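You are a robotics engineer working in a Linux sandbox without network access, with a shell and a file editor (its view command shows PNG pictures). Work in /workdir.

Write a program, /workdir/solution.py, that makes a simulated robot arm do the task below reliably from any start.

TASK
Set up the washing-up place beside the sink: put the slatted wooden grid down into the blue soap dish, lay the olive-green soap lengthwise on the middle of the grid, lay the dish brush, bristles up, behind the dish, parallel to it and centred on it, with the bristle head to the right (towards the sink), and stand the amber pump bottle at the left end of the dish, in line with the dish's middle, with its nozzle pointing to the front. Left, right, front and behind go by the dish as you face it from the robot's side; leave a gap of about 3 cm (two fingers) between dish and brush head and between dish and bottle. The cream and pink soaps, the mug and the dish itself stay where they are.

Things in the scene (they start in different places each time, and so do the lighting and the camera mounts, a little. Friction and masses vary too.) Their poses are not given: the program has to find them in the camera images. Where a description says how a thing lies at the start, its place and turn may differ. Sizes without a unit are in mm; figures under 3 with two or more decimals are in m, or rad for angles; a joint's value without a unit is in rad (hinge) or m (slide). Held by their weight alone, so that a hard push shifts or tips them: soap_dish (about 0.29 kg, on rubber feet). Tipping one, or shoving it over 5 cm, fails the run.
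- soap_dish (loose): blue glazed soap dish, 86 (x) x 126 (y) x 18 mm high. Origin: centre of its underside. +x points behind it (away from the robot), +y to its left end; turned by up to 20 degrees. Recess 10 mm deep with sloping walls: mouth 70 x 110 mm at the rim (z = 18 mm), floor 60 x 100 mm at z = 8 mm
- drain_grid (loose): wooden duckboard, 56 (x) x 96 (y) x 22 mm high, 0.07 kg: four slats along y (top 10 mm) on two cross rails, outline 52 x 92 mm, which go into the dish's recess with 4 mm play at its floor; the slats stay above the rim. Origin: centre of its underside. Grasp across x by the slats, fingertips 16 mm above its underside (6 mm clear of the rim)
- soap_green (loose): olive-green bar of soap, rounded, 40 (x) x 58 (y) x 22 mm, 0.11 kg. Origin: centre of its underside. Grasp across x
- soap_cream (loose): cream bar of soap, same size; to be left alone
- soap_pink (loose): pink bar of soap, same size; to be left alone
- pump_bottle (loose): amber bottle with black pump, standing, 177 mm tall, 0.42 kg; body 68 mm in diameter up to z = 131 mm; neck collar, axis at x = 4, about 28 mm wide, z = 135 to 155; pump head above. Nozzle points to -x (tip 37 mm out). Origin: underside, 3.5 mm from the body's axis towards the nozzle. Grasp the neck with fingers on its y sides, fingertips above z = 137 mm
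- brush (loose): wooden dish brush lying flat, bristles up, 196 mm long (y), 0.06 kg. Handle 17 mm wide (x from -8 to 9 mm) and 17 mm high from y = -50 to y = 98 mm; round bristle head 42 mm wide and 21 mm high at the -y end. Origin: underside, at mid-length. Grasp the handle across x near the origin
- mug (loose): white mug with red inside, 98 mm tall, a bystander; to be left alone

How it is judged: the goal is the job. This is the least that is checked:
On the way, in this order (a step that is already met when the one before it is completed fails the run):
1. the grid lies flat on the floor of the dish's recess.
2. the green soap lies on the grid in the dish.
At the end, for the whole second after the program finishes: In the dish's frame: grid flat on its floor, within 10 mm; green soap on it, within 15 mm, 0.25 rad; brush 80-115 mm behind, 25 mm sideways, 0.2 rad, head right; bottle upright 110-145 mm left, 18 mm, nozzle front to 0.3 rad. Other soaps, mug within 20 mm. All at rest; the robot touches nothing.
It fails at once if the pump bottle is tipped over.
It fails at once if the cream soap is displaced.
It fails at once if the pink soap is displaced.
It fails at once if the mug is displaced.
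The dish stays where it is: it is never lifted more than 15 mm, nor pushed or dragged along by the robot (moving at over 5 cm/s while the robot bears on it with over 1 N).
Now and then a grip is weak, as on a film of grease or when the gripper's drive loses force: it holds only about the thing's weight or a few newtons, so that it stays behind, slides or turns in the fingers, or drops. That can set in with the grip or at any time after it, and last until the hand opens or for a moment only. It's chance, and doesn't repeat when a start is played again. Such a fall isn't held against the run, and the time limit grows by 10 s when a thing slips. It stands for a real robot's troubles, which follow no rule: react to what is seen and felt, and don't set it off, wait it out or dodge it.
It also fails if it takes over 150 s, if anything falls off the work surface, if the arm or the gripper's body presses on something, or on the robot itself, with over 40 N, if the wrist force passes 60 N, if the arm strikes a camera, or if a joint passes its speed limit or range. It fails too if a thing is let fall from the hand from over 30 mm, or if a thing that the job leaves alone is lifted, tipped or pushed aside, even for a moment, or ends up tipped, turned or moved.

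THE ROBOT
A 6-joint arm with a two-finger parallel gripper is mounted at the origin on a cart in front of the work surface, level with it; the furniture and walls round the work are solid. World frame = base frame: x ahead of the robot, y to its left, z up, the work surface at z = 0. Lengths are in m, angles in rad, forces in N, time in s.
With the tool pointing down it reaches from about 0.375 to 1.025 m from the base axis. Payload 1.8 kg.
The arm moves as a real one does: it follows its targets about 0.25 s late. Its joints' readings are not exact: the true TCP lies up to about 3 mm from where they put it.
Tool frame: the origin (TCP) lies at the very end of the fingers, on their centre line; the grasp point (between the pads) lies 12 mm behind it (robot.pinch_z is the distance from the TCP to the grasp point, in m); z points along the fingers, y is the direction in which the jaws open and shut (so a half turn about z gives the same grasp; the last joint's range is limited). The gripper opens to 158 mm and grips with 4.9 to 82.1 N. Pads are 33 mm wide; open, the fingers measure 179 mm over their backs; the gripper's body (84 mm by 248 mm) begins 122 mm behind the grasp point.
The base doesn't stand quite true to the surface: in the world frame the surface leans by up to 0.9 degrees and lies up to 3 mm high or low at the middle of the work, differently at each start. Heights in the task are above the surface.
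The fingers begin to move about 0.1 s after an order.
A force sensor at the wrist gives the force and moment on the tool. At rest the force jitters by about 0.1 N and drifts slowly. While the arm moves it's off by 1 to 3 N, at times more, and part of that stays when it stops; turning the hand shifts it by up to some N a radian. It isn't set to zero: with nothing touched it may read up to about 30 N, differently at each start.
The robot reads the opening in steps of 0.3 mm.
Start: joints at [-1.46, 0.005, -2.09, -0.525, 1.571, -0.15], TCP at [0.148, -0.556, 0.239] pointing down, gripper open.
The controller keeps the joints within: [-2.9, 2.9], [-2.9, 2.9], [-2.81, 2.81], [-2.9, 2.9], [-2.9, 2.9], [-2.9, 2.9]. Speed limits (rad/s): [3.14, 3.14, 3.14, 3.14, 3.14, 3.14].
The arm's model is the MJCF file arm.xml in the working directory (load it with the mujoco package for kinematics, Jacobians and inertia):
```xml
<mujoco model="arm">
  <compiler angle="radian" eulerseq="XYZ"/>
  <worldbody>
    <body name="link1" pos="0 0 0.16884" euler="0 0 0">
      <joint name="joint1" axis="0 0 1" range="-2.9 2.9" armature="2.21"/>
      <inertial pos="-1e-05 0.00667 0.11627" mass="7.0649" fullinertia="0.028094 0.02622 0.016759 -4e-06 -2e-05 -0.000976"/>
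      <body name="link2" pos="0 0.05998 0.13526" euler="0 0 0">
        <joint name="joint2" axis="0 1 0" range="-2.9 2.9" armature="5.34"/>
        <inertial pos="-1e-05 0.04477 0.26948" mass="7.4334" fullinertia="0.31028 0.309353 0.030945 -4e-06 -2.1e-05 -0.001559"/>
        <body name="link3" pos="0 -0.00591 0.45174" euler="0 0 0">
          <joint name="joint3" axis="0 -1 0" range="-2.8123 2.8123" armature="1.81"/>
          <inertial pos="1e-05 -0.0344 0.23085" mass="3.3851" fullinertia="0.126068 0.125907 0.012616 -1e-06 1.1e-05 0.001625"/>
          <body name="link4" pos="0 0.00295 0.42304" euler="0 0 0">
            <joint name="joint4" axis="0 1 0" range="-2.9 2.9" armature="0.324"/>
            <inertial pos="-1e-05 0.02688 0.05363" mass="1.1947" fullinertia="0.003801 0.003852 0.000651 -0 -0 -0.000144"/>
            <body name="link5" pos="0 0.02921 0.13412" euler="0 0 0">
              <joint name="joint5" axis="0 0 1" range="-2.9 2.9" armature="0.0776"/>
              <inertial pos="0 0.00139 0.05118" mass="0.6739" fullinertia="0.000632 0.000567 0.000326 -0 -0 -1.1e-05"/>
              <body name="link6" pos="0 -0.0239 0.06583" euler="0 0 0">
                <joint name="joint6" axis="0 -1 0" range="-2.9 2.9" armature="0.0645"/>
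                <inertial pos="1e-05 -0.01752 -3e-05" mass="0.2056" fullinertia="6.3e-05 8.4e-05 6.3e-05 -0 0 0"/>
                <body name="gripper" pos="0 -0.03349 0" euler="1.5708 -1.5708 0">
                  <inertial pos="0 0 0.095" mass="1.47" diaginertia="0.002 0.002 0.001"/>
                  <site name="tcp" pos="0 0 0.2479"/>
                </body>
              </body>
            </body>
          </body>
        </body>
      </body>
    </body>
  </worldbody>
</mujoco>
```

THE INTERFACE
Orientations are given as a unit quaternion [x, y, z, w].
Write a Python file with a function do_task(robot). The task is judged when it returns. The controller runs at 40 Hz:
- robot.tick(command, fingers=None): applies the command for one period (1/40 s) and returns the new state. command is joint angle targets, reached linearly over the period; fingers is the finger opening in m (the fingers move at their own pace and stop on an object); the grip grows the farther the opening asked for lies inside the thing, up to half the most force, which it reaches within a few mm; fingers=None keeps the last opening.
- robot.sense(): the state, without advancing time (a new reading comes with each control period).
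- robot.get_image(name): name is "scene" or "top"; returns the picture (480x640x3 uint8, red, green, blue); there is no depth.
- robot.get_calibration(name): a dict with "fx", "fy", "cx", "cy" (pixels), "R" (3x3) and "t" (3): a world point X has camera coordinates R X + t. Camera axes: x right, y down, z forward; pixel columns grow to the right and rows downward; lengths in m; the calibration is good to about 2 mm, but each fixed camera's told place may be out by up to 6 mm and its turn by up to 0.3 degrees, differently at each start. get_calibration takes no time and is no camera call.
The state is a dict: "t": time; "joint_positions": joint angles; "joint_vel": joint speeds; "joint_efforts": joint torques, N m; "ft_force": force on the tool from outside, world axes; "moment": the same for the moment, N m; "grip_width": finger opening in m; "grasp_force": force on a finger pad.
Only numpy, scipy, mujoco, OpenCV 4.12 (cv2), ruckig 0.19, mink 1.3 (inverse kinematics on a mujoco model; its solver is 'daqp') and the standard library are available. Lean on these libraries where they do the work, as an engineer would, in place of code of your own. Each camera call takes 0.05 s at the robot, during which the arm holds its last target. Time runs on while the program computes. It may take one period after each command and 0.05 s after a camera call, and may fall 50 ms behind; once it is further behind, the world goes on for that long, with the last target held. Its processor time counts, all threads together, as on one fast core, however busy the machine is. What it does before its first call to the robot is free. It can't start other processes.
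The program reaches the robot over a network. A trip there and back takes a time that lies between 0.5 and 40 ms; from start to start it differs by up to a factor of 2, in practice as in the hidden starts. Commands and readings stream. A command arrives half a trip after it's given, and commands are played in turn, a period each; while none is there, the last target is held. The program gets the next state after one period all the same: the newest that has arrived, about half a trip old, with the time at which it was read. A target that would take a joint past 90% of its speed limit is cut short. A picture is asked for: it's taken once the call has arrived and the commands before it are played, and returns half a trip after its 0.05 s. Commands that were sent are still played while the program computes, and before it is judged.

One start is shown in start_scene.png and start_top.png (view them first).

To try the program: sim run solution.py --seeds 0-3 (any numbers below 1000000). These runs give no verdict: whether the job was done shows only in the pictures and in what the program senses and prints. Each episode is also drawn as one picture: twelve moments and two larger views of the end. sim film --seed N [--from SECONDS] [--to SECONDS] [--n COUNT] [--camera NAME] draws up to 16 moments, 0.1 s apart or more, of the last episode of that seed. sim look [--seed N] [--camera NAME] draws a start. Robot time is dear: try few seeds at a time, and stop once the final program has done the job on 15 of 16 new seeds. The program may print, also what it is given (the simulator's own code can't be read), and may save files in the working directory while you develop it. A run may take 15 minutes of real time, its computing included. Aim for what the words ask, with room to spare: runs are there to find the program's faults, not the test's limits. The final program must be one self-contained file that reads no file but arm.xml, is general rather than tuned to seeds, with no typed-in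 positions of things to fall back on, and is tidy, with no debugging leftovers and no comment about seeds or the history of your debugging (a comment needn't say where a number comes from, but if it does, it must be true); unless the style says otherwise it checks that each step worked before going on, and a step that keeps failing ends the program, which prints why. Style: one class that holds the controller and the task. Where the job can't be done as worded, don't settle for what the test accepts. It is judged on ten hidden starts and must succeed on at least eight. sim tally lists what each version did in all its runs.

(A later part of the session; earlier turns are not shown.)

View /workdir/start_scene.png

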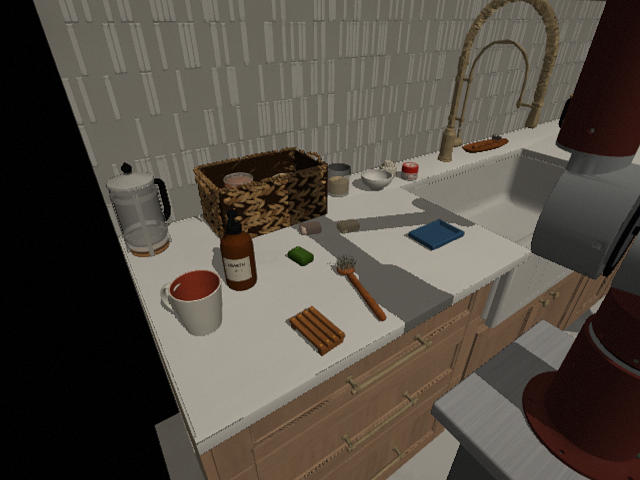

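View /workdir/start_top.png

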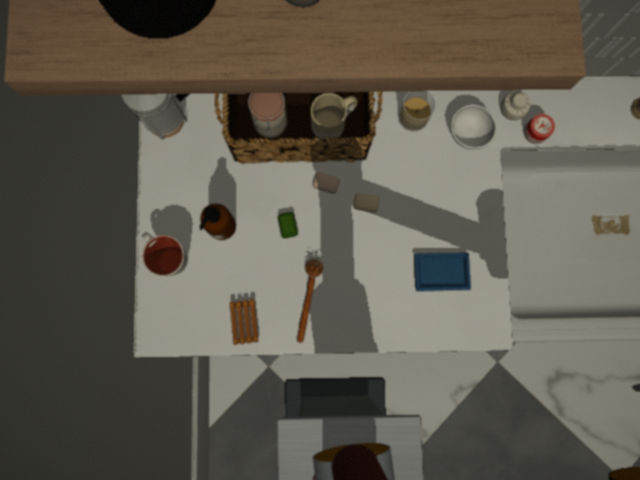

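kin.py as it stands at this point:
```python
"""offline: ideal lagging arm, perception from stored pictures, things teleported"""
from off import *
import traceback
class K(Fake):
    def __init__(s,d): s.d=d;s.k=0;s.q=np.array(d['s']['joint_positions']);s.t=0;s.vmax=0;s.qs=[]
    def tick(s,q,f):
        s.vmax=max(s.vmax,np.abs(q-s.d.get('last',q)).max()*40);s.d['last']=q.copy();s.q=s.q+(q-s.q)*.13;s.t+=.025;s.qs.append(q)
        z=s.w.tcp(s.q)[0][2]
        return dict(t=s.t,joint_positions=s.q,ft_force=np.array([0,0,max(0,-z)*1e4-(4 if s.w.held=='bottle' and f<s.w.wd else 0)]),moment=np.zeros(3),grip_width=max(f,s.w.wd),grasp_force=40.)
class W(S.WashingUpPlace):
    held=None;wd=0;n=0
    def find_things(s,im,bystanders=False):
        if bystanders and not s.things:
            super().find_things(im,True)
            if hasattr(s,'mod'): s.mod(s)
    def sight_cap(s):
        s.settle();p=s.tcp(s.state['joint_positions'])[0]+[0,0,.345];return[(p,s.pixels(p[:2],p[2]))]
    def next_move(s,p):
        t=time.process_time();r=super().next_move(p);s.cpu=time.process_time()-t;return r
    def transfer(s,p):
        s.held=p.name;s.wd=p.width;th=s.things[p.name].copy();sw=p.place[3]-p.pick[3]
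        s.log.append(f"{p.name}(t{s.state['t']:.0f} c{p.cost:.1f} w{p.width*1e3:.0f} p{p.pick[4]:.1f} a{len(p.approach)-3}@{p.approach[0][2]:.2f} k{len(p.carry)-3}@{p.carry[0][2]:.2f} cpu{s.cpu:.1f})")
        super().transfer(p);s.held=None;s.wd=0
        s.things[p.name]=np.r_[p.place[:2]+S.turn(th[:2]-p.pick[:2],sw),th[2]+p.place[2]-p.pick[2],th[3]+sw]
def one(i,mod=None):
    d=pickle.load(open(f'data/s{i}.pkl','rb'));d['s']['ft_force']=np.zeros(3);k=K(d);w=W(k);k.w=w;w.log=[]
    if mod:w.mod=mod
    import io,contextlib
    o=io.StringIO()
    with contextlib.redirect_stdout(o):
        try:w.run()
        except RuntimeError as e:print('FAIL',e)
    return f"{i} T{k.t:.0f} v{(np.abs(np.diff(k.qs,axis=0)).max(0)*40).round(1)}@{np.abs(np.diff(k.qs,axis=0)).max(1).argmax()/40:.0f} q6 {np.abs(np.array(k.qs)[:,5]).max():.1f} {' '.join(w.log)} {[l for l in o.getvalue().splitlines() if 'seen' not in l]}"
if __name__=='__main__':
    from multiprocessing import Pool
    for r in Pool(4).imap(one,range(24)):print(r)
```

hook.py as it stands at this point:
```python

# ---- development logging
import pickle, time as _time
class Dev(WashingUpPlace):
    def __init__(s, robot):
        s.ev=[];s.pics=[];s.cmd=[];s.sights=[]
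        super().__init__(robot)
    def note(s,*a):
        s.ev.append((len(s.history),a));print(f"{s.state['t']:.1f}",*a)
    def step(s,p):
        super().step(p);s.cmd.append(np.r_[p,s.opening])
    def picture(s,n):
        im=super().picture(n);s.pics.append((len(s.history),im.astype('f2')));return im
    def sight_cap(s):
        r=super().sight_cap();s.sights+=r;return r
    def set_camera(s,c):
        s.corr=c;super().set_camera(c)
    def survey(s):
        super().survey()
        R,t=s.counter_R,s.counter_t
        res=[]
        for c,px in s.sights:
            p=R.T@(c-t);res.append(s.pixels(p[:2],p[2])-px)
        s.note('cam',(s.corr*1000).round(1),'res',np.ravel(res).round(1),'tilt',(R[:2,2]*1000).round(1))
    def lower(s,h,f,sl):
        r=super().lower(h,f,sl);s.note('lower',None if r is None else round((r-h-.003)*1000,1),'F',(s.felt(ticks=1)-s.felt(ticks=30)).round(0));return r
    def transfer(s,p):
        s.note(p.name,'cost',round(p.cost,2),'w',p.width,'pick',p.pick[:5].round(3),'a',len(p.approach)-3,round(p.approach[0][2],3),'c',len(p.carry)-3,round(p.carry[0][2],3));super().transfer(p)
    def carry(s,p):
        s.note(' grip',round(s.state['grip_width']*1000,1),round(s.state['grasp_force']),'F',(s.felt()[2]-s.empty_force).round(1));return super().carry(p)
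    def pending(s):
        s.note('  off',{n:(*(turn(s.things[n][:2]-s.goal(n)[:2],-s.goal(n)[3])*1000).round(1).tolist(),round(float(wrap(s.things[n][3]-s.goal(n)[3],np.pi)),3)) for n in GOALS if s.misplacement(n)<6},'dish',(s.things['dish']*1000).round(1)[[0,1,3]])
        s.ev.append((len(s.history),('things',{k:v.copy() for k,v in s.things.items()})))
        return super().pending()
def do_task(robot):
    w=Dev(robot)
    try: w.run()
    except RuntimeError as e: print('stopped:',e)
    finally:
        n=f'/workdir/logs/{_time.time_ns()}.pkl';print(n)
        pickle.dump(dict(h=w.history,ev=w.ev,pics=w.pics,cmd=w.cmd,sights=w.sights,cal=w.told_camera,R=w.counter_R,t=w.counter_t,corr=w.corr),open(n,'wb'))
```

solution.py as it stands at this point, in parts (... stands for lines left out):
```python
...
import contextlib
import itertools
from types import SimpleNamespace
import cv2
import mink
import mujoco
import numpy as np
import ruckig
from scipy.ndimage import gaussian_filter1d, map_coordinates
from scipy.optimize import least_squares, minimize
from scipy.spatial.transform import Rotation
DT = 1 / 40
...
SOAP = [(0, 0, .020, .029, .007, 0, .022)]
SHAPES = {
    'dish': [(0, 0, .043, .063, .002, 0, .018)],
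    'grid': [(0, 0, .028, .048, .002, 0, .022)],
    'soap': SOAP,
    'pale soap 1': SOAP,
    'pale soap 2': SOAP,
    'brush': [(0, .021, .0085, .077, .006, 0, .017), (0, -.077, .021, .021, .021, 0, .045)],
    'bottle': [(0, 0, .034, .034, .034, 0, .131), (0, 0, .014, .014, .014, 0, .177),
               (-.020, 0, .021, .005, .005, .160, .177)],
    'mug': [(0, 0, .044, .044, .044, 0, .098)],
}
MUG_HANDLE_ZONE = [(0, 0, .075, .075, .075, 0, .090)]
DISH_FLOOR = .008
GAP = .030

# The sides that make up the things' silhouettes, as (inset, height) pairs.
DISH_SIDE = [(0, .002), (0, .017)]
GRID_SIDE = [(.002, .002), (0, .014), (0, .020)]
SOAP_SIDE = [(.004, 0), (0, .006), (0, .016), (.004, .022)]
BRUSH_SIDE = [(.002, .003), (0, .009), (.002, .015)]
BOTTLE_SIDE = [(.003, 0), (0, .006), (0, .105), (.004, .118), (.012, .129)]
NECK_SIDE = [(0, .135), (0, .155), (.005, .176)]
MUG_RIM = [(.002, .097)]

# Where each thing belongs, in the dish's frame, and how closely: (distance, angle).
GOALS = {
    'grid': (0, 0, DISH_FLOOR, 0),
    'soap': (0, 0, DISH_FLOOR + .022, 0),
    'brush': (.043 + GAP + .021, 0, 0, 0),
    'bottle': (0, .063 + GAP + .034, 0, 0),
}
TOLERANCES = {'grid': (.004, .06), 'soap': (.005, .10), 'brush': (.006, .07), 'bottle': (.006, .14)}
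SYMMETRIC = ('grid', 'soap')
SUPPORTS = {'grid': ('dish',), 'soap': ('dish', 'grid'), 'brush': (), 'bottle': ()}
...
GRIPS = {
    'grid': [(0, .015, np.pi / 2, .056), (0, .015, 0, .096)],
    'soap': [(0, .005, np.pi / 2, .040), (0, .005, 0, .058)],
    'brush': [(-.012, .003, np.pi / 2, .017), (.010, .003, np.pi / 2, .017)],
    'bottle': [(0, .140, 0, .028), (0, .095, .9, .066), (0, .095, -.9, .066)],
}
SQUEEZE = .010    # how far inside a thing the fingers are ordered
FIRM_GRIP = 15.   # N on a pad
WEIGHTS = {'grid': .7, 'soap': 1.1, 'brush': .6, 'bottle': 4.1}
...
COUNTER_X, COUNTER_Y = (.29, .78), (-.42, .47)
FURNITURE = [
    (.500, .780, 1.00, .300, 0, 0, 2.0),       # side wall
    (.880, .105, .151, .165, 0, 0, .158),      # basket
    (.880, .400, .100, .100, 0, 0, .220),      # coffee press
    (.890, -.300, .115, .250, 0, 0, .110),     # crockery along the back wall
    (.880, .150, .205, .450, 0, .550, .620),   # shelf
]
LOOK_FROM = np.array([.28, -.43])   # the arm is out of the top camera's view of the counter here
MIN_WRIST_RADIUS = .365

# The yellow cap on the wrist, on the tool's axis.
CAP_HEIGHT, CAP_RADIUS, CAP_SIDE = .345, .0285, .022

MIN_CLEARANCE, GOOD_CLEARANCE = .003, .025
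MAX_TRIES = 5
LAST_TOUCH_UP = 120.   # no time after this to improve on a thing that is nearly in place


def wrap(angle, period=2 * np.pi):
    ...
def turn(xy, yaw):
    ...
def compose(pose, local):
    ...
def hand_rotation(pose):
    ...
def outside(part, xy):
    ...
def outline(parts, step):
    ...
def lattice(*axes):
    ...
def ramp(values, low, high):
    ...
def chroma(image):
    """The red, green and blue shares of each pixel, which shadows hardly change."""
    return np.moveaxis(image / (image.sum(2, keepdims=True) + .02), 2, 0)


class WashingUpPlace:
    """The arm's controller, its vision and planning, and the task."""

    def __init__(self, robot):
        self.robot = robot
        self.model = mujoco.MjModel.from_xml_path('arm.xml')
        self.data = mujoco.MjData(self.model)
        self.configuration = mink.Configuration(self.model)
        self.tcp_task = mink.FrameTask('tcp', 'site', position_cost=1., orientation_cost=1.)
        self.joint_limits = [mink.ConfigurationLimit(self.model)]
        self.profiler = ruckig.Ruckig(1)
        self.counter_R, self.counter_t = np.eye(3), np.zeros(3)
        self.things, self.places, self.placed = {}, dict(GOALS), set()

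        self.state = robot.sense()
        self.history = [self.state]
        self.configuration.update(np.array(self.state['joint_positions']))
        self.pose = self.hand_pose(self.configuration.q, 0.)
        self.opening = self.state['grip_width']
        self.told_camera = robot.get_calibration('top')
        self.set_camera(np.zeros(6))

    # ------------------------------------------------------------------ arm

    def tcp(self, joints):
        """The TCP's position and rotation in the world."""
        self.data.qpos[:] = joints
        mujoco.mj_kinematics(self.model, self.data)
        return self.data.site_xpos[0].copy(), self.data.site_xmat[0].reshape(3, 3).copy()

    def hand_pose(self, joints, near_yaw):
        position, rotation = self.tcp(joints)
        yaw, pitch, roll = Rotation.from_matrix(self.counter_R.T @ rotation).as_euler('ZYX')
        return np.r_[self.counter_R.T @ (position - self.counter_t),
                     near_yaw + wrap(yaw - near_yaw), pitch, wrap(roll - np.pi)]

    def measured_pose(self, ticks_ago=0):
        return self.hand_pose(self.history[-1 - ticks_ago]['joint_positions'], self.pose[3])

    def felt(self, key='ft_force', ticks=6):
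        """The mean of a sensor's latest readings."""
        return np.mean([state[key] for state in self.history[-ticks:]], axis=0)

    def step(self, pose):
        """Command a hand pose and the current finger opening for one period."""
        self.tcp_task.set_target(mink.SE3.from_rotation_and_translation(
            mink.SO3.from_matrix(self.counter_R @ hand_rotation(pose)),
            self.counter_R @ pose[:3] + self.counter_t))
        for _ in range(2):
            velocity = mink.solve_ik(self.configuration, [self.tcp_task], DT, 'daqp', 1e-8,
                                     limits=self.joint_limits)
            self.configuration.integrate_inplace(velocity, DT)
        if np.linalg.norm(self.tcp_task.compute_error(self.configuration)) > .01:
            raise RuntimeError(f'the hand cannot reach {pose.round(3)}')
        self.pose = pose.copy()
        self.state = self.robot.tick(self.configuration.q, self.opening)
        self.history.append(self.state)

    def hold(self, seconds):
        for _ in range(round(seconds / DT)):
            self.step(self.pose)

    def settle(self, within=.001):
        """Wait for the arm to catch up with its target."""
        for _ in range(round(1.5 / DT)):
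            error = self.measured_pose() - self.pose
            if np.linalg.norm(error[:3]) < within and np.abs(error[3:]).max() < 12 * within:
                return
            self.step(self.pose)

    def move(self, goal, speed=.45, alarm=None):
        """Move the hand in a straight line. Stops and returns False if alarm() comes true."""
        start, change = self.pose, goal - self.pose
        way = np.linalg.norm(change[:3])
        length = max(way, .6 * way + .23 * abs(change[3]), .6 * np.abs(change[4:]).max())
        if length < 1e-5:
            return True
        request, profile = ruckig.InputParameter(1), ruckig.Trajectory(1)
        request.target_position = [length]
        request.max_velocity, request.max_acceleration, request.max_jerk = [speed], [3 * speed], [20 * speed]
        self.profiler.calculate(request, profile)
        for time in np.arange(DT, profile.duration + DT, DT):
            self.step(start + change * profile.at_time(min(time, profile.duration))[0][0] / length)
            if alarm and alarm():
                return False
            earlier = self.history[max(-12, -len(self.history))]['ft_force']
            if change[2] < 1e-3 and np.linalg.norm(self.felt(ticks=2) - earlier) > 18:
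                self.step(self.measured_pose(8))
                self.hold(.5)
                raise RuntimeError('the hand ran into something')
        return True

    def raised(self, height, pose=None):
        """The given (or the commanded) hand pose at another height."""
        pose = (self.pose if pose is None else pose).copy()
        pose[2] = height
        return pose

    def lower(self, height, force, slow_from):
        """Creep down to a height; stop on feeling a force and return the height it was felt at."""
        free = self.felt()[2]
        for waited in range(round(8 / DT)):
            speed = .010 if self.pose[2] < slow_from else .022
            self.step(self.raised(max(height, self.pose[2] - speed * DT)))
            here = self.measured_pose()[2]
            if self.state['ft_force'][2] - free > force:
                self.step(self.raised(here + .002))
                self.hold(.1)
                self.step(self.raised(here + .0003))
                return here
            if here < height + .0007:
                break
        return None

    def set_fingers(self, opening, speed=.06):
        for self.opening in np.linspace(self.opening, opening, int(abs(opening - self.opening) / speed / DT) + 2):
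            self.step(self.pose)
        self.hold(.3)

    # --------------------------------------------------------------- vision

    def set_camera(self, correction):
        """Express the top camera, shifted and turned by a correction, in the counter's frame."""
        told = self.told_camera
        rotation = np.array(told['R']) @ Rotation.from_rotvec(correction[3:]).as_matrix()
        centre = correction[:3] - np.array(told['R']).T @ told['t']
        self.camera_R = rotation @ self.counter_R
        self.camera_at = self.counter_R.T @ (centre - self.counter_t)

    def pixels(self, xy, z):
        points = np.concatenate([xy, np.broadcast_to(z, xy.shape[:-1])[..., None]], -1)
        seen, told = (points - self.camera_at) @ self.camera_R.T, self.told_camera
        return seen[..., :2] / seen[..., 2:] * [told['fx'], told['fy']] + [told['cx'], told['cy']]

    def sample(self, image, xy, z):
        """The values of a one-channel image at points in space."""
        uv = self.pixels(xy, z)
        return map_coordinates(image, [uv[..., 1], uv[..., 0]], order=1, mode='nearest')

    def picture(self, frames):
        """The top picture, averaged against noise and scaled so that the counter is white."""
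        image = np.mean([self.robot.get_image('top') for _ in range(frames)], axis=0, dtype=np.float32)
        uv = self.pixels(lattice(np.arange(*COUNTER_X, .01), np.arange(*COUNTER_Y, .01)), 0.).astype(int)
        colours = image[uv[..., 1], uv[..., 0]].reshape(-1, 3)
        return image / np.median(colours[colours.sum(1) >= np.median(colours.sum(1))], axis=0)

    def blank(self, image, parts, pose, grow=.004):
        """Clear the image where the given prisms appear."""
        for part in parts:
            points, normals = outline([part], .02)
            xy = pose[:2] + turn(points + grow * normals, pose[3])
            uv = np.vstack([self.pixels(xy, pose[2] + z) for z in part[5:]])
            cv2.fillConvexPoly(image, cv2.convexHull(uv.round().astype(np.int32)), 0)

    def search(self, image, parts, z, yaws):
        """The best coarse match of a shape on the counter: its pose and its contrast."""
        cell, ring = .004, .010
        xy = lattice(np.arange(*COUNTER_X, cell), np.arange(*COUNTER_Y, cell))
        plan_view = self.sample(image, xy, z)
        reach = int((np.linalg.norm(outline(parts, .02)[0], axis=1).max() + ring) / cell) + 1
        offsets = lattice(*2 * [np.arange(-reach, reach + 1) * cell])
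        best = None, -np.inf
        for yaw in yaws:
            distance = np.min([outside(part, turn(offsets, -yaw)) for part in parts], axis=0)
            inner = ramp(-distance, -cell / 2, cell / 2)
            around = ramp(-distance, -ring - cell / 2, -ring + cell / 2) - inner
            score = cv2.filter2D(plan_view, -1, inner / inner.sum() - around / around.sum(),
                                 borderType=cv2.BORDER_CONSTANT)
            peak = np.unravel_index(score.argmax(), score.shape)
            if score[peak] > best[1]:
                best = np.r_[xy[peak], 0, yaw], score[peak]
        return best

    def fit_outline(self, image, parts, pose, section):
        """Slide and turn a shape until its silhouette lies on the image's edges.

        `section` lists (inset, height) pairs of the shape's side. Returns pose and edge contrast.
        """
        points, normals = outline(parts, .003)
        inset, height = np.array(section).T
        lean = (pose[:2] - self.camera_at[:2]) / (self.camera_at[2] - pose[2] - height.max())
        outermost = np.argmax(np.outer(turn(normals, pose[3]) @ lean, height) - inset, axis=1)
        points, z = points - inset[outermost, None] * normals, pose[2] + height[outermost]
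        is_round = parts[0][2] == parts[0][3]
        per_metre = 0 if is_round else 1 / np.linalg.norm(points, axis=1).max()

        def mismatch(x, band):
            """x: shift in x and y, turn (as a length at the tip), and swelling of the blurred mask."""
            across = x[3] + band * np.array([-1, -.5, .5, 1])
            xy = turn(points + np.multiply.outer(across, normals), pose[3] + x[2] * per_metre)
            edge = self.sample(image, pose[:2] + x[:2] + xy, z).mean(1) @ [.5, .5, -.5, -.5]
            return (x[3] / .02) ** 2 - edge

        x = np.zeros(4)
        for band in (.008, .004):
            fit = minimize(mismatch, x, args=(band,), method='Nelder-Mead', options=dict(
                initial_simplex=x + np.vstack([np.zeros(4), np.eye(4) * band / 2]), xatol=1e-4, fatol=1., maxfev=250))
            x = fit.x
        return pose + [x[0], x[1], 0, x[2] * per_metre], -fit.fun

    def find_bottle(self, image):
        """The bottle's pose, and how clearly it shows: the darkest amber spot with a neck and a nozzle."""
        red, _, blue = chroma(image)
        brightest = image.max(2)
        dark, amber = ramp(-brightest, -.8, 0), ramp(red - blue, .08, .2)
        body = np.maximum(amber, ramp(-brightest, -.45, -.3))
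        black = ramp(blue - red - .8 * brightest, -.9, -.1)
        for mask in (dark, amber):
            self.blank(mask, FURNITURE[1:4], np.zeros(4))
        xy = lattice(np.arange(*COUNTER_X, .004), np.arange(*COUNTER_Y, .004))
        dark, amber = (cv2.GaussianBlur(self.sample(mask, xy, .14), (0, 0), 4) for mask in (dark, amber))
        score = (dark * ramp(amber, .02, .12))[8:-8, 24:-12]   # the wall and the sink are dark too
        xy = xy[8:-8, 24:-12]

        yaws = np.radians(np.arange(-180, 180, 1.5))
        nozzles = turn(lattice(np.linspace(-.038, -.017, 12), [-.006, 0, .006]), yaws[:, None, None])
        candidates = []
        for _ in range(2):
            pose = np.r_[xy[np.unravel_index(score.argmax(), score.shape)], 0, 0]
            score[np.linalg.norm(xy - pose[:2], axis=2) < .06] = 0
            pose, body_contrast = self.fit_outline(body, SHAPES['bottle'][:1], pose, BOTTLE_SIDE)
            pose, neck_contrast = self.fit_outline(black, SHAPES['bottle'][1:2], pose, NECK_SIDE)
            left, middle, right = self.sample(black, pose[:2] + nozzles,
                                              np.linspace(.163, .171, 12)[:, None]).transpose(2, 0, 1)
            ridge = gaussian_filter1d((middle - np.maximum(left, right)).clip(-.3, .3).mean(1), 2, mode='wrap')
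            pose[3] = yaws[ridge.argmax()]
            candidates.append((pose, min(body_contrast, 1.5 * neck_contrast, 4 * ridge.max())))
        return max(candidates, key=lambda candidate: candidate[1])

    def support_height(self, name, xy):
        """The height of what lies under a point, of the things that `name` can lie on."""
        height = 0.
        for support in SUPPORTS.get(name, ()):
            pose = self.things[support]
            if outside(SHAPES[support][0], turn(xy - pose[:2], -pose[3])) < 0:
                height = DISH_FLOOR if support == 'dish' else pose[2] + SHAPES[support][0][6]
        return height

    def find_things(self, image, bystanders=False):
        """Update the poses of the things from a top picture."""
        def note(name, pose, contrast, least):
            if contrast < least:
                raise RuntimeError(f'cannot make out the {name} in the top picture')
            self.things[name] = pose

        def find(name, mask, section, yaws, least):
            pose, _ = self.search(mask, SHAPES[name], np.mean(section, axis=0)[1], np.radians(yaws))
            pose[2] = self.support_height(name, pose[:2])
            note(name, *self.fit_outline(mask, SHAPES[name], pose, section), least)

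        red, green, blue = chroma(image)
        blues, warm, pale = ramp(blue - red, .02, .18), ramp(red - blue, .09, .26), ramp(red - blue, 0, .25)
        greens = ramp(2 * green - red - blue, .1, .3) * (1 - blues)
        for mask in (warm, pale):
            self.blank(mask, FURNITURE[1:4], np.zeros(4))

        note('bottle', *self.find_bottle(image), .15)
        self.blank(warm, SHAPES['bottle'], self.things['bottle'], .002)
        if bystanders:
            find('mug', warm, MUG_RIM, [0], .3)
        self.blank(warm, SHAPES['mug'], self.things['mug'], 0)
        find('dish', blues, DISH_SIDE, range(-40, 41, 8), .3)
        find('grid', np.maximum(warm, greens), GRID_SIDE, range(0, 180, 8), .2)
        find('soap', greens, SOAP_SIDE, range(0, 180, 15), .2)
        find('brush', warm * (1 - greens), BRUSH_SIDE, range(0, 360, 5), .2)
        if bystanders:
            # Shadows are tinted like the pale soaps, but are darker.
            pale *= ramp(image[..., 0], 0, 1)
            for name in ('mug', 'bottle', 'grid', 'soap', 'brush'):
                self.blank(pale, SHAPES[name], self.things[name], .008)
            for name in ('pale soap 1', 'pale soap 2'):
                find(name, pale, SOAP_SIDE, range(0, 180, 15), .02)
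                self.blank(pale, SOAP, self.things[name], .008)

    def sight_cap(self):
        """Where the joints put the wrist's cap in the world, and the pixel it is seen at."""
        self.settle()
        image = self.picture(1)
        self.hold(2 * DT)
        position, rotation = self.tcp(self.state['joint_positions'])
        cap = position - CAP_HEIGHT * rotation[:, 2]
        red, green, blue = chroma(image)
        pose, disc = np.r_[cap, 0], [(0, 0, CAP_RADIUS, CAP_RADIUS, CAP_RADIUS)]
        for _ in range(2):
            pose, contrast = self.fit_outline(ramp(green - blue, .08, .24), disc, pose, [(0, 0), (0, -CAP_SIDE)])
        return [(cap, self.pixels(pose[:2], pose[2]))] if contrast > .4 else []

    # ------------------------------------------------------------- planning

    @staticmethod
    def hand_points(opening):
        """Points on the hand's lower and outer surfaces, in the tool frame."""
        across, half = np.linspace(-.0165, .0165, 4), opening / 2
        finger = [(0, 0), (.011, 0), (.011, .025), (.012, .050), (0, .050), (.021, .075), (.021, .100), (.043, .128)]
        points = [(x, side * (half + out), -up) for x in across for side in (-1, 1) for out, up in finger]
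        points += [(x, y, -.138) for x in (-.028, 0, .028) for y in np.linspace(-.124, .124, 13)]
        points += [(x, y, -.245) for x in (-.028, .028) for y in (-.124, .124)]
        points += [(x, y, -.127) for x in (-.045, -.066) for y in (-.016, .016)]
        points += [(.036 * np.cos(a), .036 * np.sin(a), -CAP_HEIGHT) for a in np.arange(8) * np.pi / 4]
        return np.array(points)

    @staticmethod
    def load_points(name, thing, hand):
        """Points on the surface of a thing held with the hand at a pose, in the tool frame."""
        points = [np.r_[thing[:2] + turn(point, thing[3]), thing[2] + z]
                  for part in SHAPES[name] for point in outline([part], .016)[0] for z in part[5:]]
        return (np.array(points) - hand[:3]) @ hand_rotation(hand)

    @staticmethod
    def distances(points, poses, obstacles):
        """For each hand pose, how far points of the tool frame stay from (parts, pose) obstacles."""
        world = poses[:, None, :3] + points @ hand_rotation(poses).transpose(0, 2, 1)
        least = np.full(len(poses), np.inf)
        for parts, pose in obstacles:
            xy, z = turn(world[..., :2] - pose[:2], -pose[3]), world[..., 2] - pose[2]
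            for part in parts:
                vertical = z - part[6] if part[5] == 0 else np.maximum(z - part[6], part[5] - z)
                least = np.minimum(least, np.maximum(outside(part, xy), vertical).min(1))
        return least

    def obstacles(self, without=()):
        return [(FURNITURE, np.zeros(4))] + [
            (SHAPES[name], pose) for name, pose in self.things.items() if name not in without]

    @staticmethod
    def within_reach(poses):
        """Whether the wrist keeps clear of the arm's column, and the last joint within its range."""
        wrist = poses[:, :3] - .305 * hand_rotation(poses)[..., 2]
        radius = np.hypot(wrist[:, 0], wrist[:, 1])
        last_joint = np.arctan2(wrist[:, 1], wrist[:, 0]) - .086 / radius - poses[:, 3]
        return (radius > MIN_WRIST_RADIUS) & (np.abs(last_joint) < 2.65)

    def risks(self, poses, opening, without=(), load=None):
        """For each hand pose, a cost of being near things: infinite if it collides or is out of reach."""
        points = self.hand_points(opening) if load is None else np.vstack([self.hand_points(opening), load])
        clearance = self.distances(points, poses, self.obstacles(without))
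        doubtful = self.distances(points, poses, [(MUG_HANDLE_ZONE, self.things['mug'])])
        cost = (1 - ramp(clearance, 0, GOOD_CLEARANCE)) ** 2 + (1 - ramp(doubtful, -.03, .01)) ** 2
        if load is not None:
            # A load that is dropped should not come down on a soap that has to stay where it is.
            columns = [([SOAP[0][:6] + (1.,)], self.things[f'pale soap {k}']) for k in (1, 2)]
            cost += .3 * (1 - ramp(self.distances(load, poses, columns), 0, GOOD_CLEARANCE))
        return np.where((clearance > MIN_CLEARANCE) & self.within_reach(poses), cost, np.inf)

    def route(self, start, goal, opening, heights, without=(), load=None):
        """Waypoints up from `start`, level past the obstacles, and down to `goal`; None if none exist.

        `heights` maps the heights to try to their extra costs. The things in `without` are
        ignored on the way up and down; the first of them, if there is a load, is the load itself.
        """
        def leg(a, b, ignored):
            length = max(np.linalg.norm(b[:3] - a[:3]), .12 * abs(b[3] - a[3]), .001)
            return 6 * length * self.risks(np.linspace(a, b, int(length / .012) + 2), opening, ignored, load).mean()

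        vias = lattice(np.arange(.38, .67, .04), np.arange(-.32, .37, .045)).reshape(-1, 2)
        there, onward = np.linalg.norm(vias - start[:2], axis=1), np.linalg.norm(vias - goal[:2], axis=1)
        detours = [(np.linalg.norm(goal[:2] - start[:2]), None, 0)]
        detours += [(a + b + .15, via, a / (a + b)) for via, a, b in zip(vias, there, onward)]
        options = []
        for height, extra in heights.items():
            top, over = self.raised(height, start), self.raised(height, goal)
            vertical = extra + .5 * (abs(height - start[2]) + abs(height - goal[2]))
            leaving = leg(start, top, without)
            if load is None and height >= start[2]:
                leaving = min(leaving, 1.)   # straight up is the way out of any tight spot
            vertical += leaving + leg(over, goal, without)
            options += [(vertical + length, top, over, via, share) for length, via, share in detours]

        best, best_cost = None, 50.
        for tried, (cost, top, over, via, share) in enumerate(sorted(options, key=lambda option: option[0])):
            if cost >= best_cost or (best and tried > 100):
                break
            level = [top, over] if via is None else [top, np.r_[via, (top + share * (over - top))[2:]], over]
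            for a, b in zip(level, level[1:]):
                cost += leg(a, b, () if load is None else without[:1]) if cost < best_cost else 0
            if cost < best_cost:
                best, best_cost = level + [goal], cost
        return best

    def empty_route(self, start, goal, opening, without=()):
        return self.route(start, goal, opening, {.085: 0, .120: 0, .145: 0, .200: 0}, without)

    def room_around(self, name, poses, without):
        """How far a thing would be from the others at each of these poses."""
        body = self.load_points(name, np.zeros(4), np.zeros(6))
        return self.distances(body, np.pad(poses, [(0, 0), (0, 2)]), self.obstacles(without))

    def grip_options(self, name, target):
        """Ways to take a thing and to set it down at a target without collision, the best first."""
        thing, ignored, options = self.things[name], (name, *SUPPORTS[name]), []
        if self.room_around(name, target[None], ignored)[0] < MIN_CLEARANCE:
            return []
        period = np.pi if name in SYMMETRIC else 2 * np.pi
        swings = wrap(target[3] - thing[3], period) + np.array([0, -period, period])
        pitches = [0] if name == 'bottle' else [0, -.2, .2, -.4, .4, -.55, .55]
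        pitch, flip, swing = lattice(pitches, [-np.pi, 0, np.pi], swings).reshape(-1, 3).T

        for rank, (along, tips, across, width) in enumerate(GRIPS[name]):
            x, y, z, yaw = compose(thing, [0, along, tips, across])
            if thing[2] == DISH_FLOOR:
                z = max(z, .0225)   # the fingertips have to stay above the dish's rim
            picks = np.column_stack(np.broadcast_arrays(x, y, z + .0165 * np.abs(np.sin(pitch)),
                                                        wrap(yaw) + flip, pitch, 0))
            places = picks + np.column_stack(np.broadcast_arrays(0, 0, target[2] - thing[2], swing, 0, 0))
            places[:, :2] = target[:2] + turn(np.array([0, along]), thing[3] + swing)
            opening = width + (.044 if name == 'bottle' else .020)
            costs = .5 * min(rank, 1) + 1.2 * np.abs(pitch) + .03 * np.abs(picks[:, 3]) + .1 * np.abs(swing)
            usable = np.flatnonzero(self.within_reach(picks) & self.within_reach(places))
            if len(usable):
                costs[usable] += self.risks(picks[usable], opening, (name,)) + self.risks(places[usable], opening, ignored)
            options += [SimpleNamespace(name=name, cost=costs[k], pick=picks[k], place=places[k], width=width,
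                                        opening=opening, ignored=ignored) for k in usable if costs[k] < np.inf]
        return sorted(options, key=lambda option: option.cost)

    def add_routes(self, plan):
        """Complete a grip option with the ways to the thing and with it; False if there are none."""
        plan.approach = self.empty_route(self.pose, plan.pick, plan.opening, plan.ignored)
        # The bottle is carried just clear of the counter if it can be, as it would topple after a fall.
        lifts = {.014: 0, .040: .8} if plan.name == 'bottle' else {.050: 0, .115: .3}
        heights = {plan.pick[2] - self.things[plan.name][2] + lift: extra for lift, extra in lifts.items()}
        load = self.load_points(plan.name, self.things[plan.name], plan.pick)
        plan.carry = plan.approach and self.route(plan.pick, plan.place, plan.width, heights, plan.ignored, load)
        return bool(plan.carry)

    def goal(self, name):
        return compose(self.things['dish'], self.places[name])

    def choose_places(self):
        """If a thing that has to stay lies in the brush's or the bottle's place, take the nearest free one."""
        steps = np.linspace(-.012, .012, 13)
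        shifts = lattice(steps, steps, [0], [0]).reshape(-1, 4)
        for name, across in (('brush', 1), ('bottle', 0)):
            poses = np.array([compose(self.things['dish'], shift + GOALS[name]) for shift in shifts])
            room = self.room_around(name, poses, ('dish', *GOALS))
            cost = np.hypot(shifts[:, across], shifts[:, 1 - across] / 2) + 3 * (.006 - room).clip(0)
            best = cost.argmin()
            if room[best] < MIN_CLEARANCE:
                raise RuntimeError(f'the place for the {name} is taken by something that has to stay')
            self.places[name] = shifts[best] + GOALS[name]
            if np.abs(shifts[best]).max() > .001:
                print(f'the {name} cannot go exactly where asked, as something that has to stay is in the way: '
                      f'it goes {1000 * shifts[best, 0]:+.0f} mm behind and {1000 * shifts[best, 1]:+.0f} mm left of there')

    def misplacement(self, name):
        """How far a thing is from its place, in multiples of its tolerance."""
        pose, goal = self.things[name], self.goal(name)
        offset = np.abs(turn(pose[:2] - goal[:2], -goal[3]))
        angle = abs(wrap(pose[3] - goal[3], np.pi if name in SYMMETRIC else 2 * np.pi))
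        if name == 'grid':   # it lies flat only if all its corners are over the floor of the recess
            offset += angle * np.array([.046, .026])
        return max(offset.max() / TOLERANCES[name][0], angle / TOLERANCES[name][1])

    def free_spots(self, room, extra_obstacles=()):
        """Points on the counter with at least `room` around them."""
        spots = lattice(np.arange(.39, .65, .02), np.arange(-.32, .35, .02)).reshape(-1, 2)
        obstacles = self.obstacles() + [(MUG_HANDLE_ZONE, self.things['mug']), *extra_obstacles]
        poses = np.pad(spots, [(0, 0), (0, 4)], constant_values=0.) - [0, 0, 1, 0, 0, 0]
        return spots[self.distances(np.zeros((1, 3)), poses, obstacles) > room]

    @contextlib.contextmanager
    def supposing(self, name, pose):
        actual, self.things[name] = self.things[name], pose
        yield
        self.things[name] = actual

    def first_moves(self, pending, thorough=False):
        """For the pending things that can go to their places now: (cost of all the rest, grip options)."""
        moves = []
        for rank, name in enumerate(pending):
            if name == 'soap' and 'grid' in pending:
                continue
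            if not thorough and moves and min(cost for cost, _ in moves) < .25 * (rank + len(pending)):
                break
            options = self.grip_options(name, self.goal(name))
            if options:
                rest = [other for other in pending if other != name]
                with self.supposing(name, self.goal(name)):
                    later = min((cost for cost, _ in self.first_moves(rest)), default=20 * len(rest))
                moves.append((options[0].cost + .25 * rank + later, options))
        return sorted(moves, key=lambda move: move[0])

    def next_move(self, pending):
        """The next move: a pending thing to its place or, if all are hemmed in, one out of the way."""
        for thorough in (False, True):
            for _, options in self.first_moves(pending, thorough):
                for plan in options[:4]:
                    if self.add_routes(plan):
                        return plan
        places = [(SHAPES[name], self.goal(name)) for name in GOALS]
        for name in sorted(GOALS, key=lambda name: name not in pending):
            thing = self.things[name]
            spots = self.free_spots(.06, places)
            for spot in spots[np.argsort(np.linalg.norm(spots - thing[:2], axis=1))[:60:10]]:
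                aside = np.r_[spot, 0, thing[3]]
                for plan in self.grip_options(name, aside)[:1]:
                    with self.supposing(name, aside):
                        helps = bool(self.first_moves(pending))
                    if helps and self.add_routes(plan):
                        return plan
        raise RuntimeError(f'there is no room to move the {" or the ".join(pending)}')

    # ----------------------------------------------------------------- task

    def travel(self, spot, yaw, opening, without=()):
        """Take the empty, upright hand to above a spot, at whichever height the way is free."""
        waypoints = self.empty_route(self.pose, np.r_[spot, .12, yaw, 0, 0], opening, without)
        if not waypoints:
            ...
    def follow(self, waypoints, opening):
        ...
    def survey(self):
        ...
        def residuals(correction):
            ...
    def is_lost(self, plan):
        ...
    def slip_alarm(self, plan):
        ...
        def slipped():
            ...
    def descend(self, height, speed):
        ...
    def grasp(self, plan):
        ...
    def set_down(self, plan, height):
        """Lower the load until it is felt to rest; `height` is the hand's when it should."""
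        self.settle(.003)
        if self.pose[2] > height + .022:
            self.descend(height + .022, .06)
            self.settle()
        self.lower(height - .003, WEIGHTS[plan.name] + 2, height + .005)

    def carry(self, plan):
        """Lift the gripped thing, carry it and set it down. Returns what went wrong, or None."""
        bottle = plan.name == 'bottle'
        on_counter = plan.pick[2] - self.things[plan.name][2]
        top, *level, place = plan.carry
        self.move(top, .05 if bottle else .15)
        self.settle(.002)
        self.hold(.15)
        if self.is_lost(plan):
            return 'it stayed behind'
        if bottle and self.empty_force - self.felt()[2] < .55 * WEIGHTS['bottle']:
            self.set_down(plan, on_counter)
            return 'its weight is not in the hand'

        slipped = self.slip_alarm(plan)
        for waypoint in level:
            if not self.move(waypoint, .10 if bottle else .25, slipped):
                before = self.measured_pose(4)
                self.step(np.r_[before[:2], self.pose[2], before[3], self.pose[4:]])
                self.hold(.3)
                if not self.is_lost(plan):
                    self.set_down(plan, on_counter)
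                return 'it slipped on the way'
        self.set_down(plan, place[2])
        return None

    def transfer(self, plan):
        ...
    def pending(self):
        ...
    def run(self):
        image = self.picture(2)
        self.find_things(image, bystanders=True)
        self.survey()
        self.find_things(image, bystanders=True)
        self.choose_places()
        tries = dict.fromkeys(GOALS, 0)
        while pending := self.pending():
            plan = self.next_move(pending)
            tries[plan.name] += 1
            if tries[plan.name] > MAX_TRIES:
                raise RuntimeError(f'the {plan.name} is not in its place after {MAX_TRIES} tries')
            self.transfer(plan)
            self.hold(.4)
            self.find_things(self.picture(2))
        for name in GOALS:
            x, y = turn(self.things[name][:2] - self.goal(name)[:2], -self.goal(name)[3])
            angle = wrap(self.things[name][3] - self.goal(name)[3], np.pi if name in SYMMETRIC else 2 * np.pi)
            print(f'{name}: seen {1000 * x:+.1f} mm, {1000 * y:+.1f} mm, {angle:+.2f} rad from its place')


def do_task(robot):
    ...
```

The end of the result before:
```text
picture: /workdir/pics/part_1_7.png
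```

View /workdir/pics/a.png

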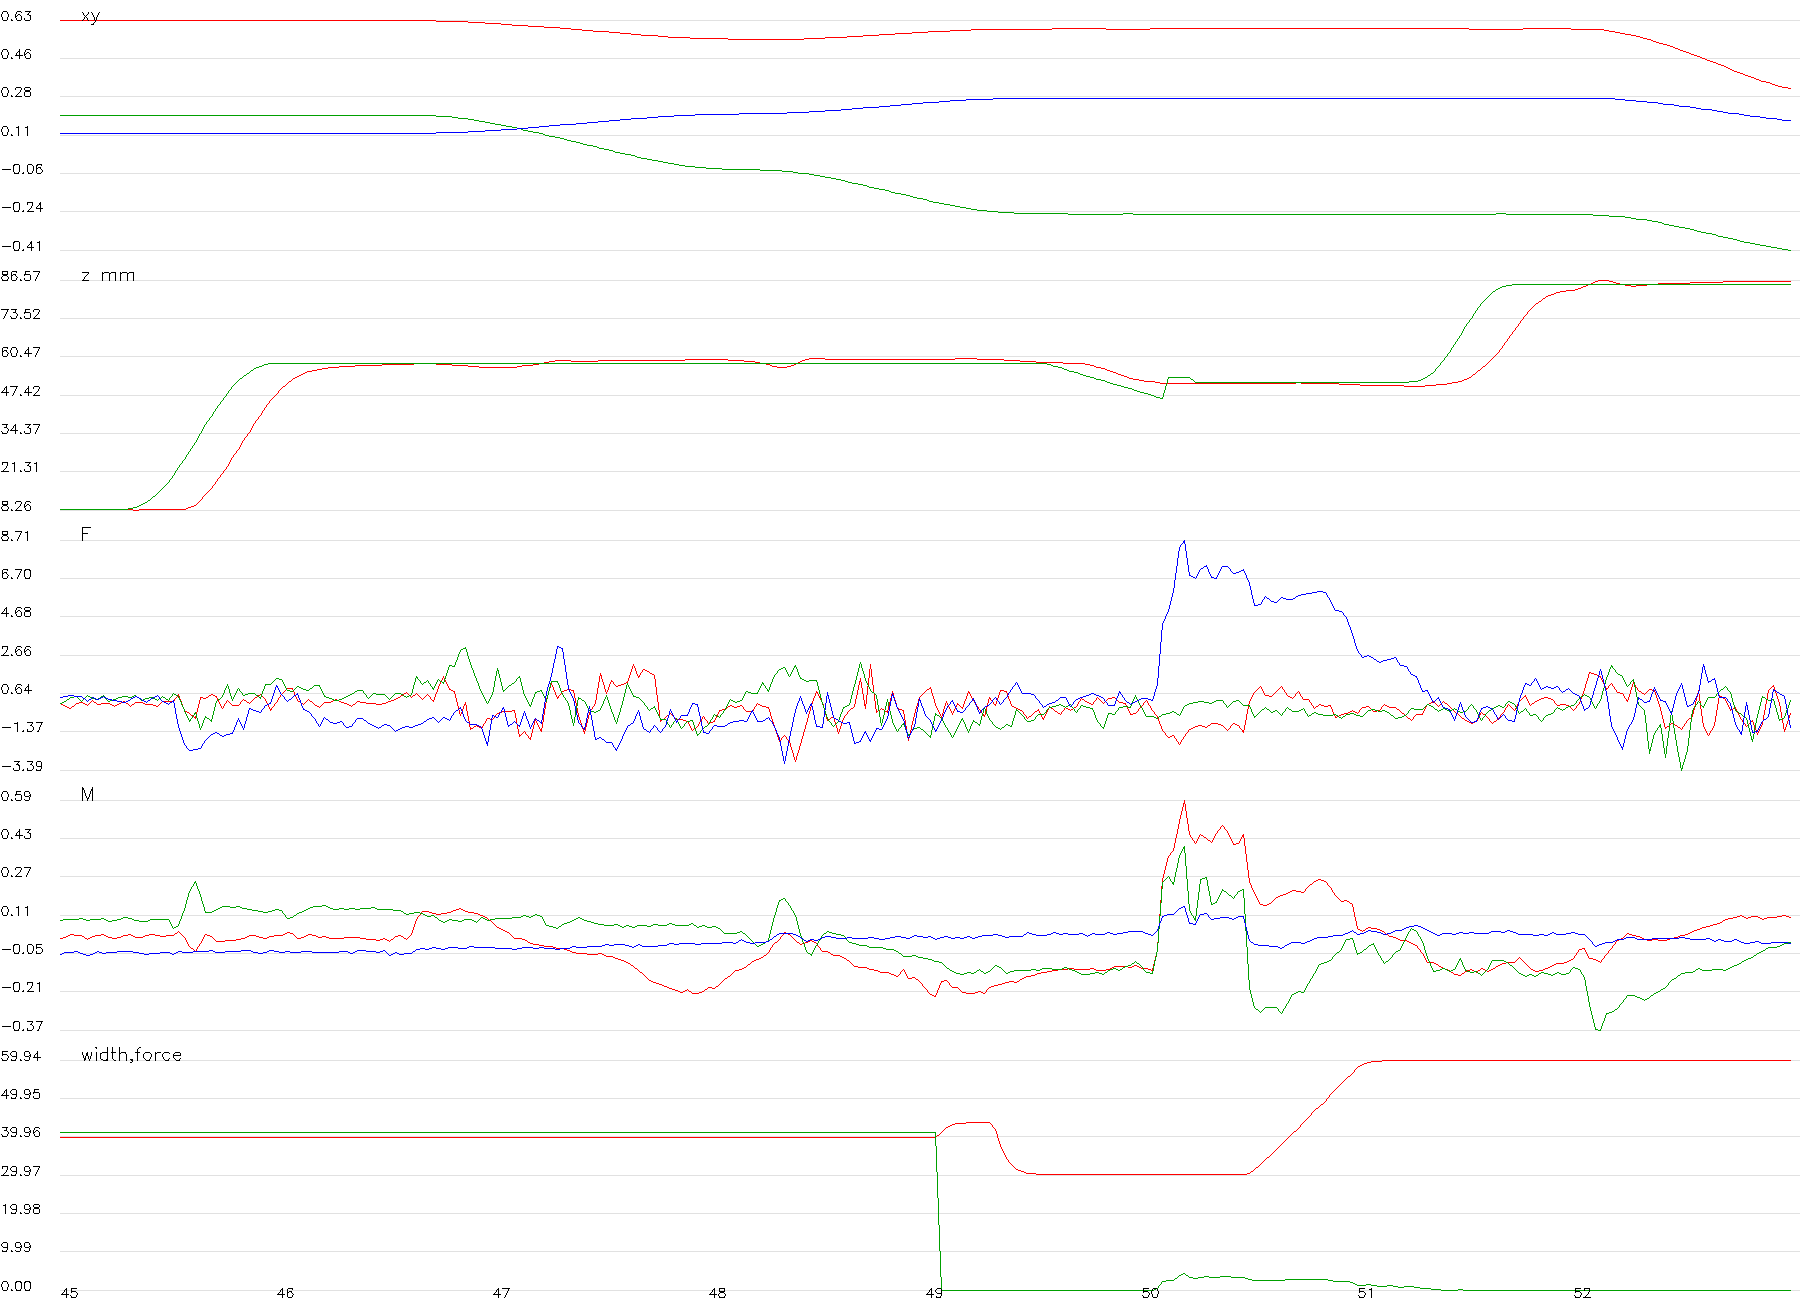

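```bash
cd /workdir; python - <<'E'
s=open('solution.py').read()
def rep(a,b):
    global s
    assert s.count(a)==1,a
    s=s.replace(a,b)
rep("NECK_SIDE = [(0, .135), (0, .155), (.005, .176)]","NECK_SIDE = [(0, .134), (0, .153), (.005, .176)]")
rep("CAP_HEIGHT, CAP_RADIUS, CAP_SIDE = .345,","CAP_HEIGHT, CAP_RADIUS, CAP_SIDE = .348,")
rep('''        def leg(a, b, ignored):
            length = max(np.linalg.norm(b[:3] - a[:3]), .12 * abs(b[3] - a[3]), .001)
            return 6 * length * self.risks(np.linspace(a, b, int(length / .012) + 2), opening, ignored, load).mean()
''','''        def leg(a, b, ignored, carried=load):
            length = max(np.linalg.norm(b[:3] - a[:3]), .12 * abs(b[3] - a[3]), .001)
            return 6 * length * self.risks(np.linspace(a, b, int(length / .012) + 2), opening, ignored, carried).mean()
''')
rep("            leaving = leg(start, top, without)\n","            leaving = leg(start, top, without, None)   # a load may rise from beside anything\n")
rep("if cost >= best_cost or (best and tried > 100):","if cost >= best_cost or tried > (100 if best else 300):")
rep("{.050: 0, .115: .3}","{.050: 0, .072: .2, .115: .5}")
rep('''                  for part in SHAPES[name] for point in outline([part], .016)[0] for z in part[5:]]''',
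'''                  for part in SHAPES[name] for point in [np.array(part[:2]), *outline([part], .016)[0]]
                  for z in part[5:]]''')
rep('''        if self.room_around(name, target[None], ignored)[0] < MIN_CLEARANCE:
''','''        under_soap = name == 'grid' and self.things['soap'][2] > DISH_FLOOR
        if under_soap or self.room_around(name, target[None], ignored)[0] < MIN_CLEARANCE:
''')
a=s.index("    def next_move");b=s.index("    # ----------------------------------------------------------------- task")
s=s[:a]+'''    def direct_move(self, pending):
        """A plan that takes one of the pending things to its place, or None."""
        for thorough in (False, True):
            for _, options in self.first_moves(pending, thorough):
                for plan in options[:4]:
                    if self.add_routes(plan):
                        return plan
        return None

    def clearing_move(self, pending):
        """A plan that puts a thing aside so that a pending one can then go to its place, or None."""
        spots = self.free_spots(.06, [(SHAPES[name], self.goal(name)) for name in GOALS])
        for name in sorted(GOALS, key=lambda name: name not in pending):
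            thing = self.things[name]
            for spot in spots[np.argsort(np.linalg.norm(spots - thing[:2], axis=1))[:60:15]]:
                aside = np.r_[spot, 0, thing[3]]
                for plan in self.grip_options(name, aside)[:1]:
                    with self.supposing(name, aside):
                        helps = self.direct_move(pending)
                    if helps and self.add_routes(plan):
                        return plan
        return None

'''+s[b:]
rep('''            plan = self.next_move(pending)
''','''            plan = self.direct_move(pending) or self.clearing_move(pending)
            if not plan:
                raise RuntimeError(f'there is no room to move the {" or the ".join(pending)}')
''')
rep('''        self.settle(.003)
        if self.pose[2] > height + .022:
            self.descend(height + .022, .06)
            self.settle()
        self.lower(''','''        self.settle(.003)
        if self.pose[2] > height + .022 and not self.is_lost(plan):
            self.descend(height + .022, .06)
            self.settle()
        if not self.is_lost(plan):
            self.lower(''')
rep('''                if not self.is_lost(plan):
                    self.set_down(plan, on_counter)
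''','''                self.set_down(plan, on_counter)
''')
rep('''        self.set_down(plan, place[2])
        return None
''','''        self.set_down(plan, place[2])
        return 'it fell from the hand' if self.is_lost(plan) else None
''')
rep('''        for name in GOALS:
            x, y = turn(self.things[name][:2] - self.goal(name)[:2], -self.goal(name)[3])
            angle = wrap(self.things[name][3] - self.goal(name)[3], np.pi if name in SYMMETRIC else 2 * np.pi)
            print(f'{name}: seen {1000 * x:+.1f} mm, {1000 * y:+.1f} mm, {angle:+.2f} rad from its place')
''','''        self.report(image, start)

    def report(self, image, start):
        """Print how the last picture shows the things, and how far those that should stay have moved."""
        for name in GOALS:
            (x, y), angle = self.offset(name)
            print(f'{name}: seen {1000 * x:+.1f} mm, {1000 * y:+.1f} mm, {angle:+.2f} rad from its place')
        self.find_things(image, bystanders=True)
        now = np.array([pose[:2] for name, pose in self.things.items() if name not in GOALS])
        shifts = {name: np.linalg.norm(now - pose[:2], axis=1).min() for name, pose in start.items() if name not in GOALS}
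        print('seen to have moved:', ', '.join(f'{name} {1000 * shift:.1f} mm' for name, shift in shifts.items()))
''')
rep("        tries = dict.fromkeys(GOALS, 0)\n","        start, tries = dict(self.things), dict.fromkeys(GOALS, 0)\n")
rep("            self.find_things(self.picture(2))\n","            image = self.picture(2)\n            self.find_things(image)\n")
a=s.index("    def misplacement");b=s.index("        if name == 'grid':   #")
s=s[:a]+'''    def offset(self, name):
        """A thing's shift from its place, along the dish's axes, and its turn."""
        pose, goal = self.things[name], self.goal(name)
        return turn(pose[:2] - goal[:2], -goal[3]), wrap(pose[3] - goal[3], np.pi if name in SYMMETRIC else 2 * np.pi)

    def misplacement(self, name):
        """How far a thing is from its place, in multiples of its tolerance."""
        offset, angle = map(np.abs, self.offset(name))
'''+s[b:]
open('solution.py','w').write(s)
k=open('kin.py').read()
k=k.replace('''    def next_move(s,p):
        t=time.process_time();r=super().next_move(p);s.cpu=time.process_time()-t;return r
''','''    def pending(s):
        s.c0=time.process_time();return super().pending()
''').replace("s.held=p.name;","s.cpu=time.process_time()-s.c0;s.held=p.name;")
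open('kin.py','w').write(k)
E
cat > rnd.py <<'E'
"""offline planner stress: stored bystanders and dish, movable things scattered at random (tighter than real starts)"""
from kin import *
def job(n):
    rng=np.random.default_rng(n)
    def mod(w):
        for k in S.GOALS: w.things[k]=np.array([5.,5,0,0])
        for k,(x0,x1,y0,y1,a0,a1) in dict(brush=(.41,.52,-.05,.31,1.3,1.85),bottle=(.35,.68,0,.365,-.85,.85),grid=(.38,.66,-.05,.37,0,3.14),soap=(.52,.68,-.15,.25,0,3.14)).items():
            while 1:
                p=np.array([rng.uniform(x0,x1),rng.uniform(y0,y1),0,rng.uniform(a0,a1)])
                if w.room_around(k,p[None],(k,))[0]>.028:break
            w.things[k]=p
    return f'{n} '+one(n%24,mod)
if __name__=='__main__':
    from multiprocessing import Pool
    R=Pool(4).map(job,range(160),1)
    import re
    print('fail',sum('FAIL' in r for r in R),'extra',sum(r.count('(t')>4 for r in R),'maxT',max(int(re.search(r'T(\d+)',r)[1]) for r in R),'maxcpu',max(float(c) for r in R for c in re.findall(r'cpu([\d.]+)',r)),'v',max(max(map(float,re.search(r'v\[(.*?)\]',r)[1].split())) for r in R),'q6',max(float(re.search(r'q6 (\S+)',r)[1]) for r in R))
    for r in R:
        if 'FAIL' in r or r.count('(t')>4:print(r)
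E
export OMP_NUM_THREADS=1; time python rnd.py
```

```text
fail 6 extra 0 maxT 95 maxcpu 3.9 v 2.2 q6 2.7
11 11 T70 v[1.2 0.8 0.6 1.1 0.  1.8]@54 q6 2.0 grid(t20 c0.2 w56 p0.0 a0@0.20 k0@0.07 cpu0.1) soap(t36 c0.5 w40 p0.0 a0@0.09 k0@0.08 cpu0.2) brush(t52 c0.3 w17 p0.0 a0@0.20 k1@0.05 cpu0.1) ['FAIL there is no room to move the bottle']
28 4 T68 v[1.1 0.7 0.7 0.9 0.  1.5]@51 q6 2.0 grid(t21 c0.7 w96 p0.0 a0@0.12 k0@0.07 cpu0.2) soap(t35 c0.2 w40 p0.0 a0@0.09 k0@0.06 cpu0.1) brush(t50 c0.4 w17 p0.0 a0@0.20 k1@0.05 cpu0.3) ['FAIL there is no room to move the bottle']
96 0 T65 v[1.2 1.  1.1 1.2 0.3 1.8]@22 q6 2.4 grid(t20 c0.1 w56 p0.0 a0@0.09 k0@0.07 cpu0.1) soap(t36 c0.3 w40 p-0.2 a0@0.09 k0@0.06 cpu0.1) brush(t49 c0.1 w17 p0.0 a0@0.09 k0@0.05 cpu0.1) ['FAIL there is no room to move the bottle']
97 1 T67 v[1.1 0.7 1.  0.9 0.  1.7]@52 q6 2.0 grid(t21 c0.1 w56 p0.0 a0@0.09 k0@0.07 cpu0.1) soap(t35 c0.1 w40 p0.0 a0@0.09 k0@0.08 cpu0.3) brush(t51 c0.2 w17 p0.0 a0@0.09 k0@0.05 cpu0.0) ['FAIL there is no room to move the bottle']
112 16 T67 v[1.2 1.  1.1 1.2 0.  1.8]@22 q6 2.2 grid(t21 c0.1 w56 p0.0 a0@0.09 k0@0.07 cpu0.1) soap(t35 c0.2 w40 p0.0 a0@0.09 k0@0.06 cpu0.1) brush(t48 c0.2 w17 p0.0 a0@0.20 k0@0.05 cpu0.0) ['FAIL there is no room to move the bottle']
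147 3 T67 v[1.1 1.  1.  1.2 0.  1.6]@52 q6 2.1 grid(t21 c0.2 w56 p0.0 a0@0.12 k1@0.07 cpu0.2) soap(t37 c0.1 w40 p0.0 a0@0.09 k0@0.06 cpu0.1) brush(t51 c0.2 w17 p0.0 a0@0.09 k0@0.05 cpu0.1) ['FAIL there is no room to move the bottle']

real	1m47.980s
user	7m1.887s
sys	0m1.595s
```

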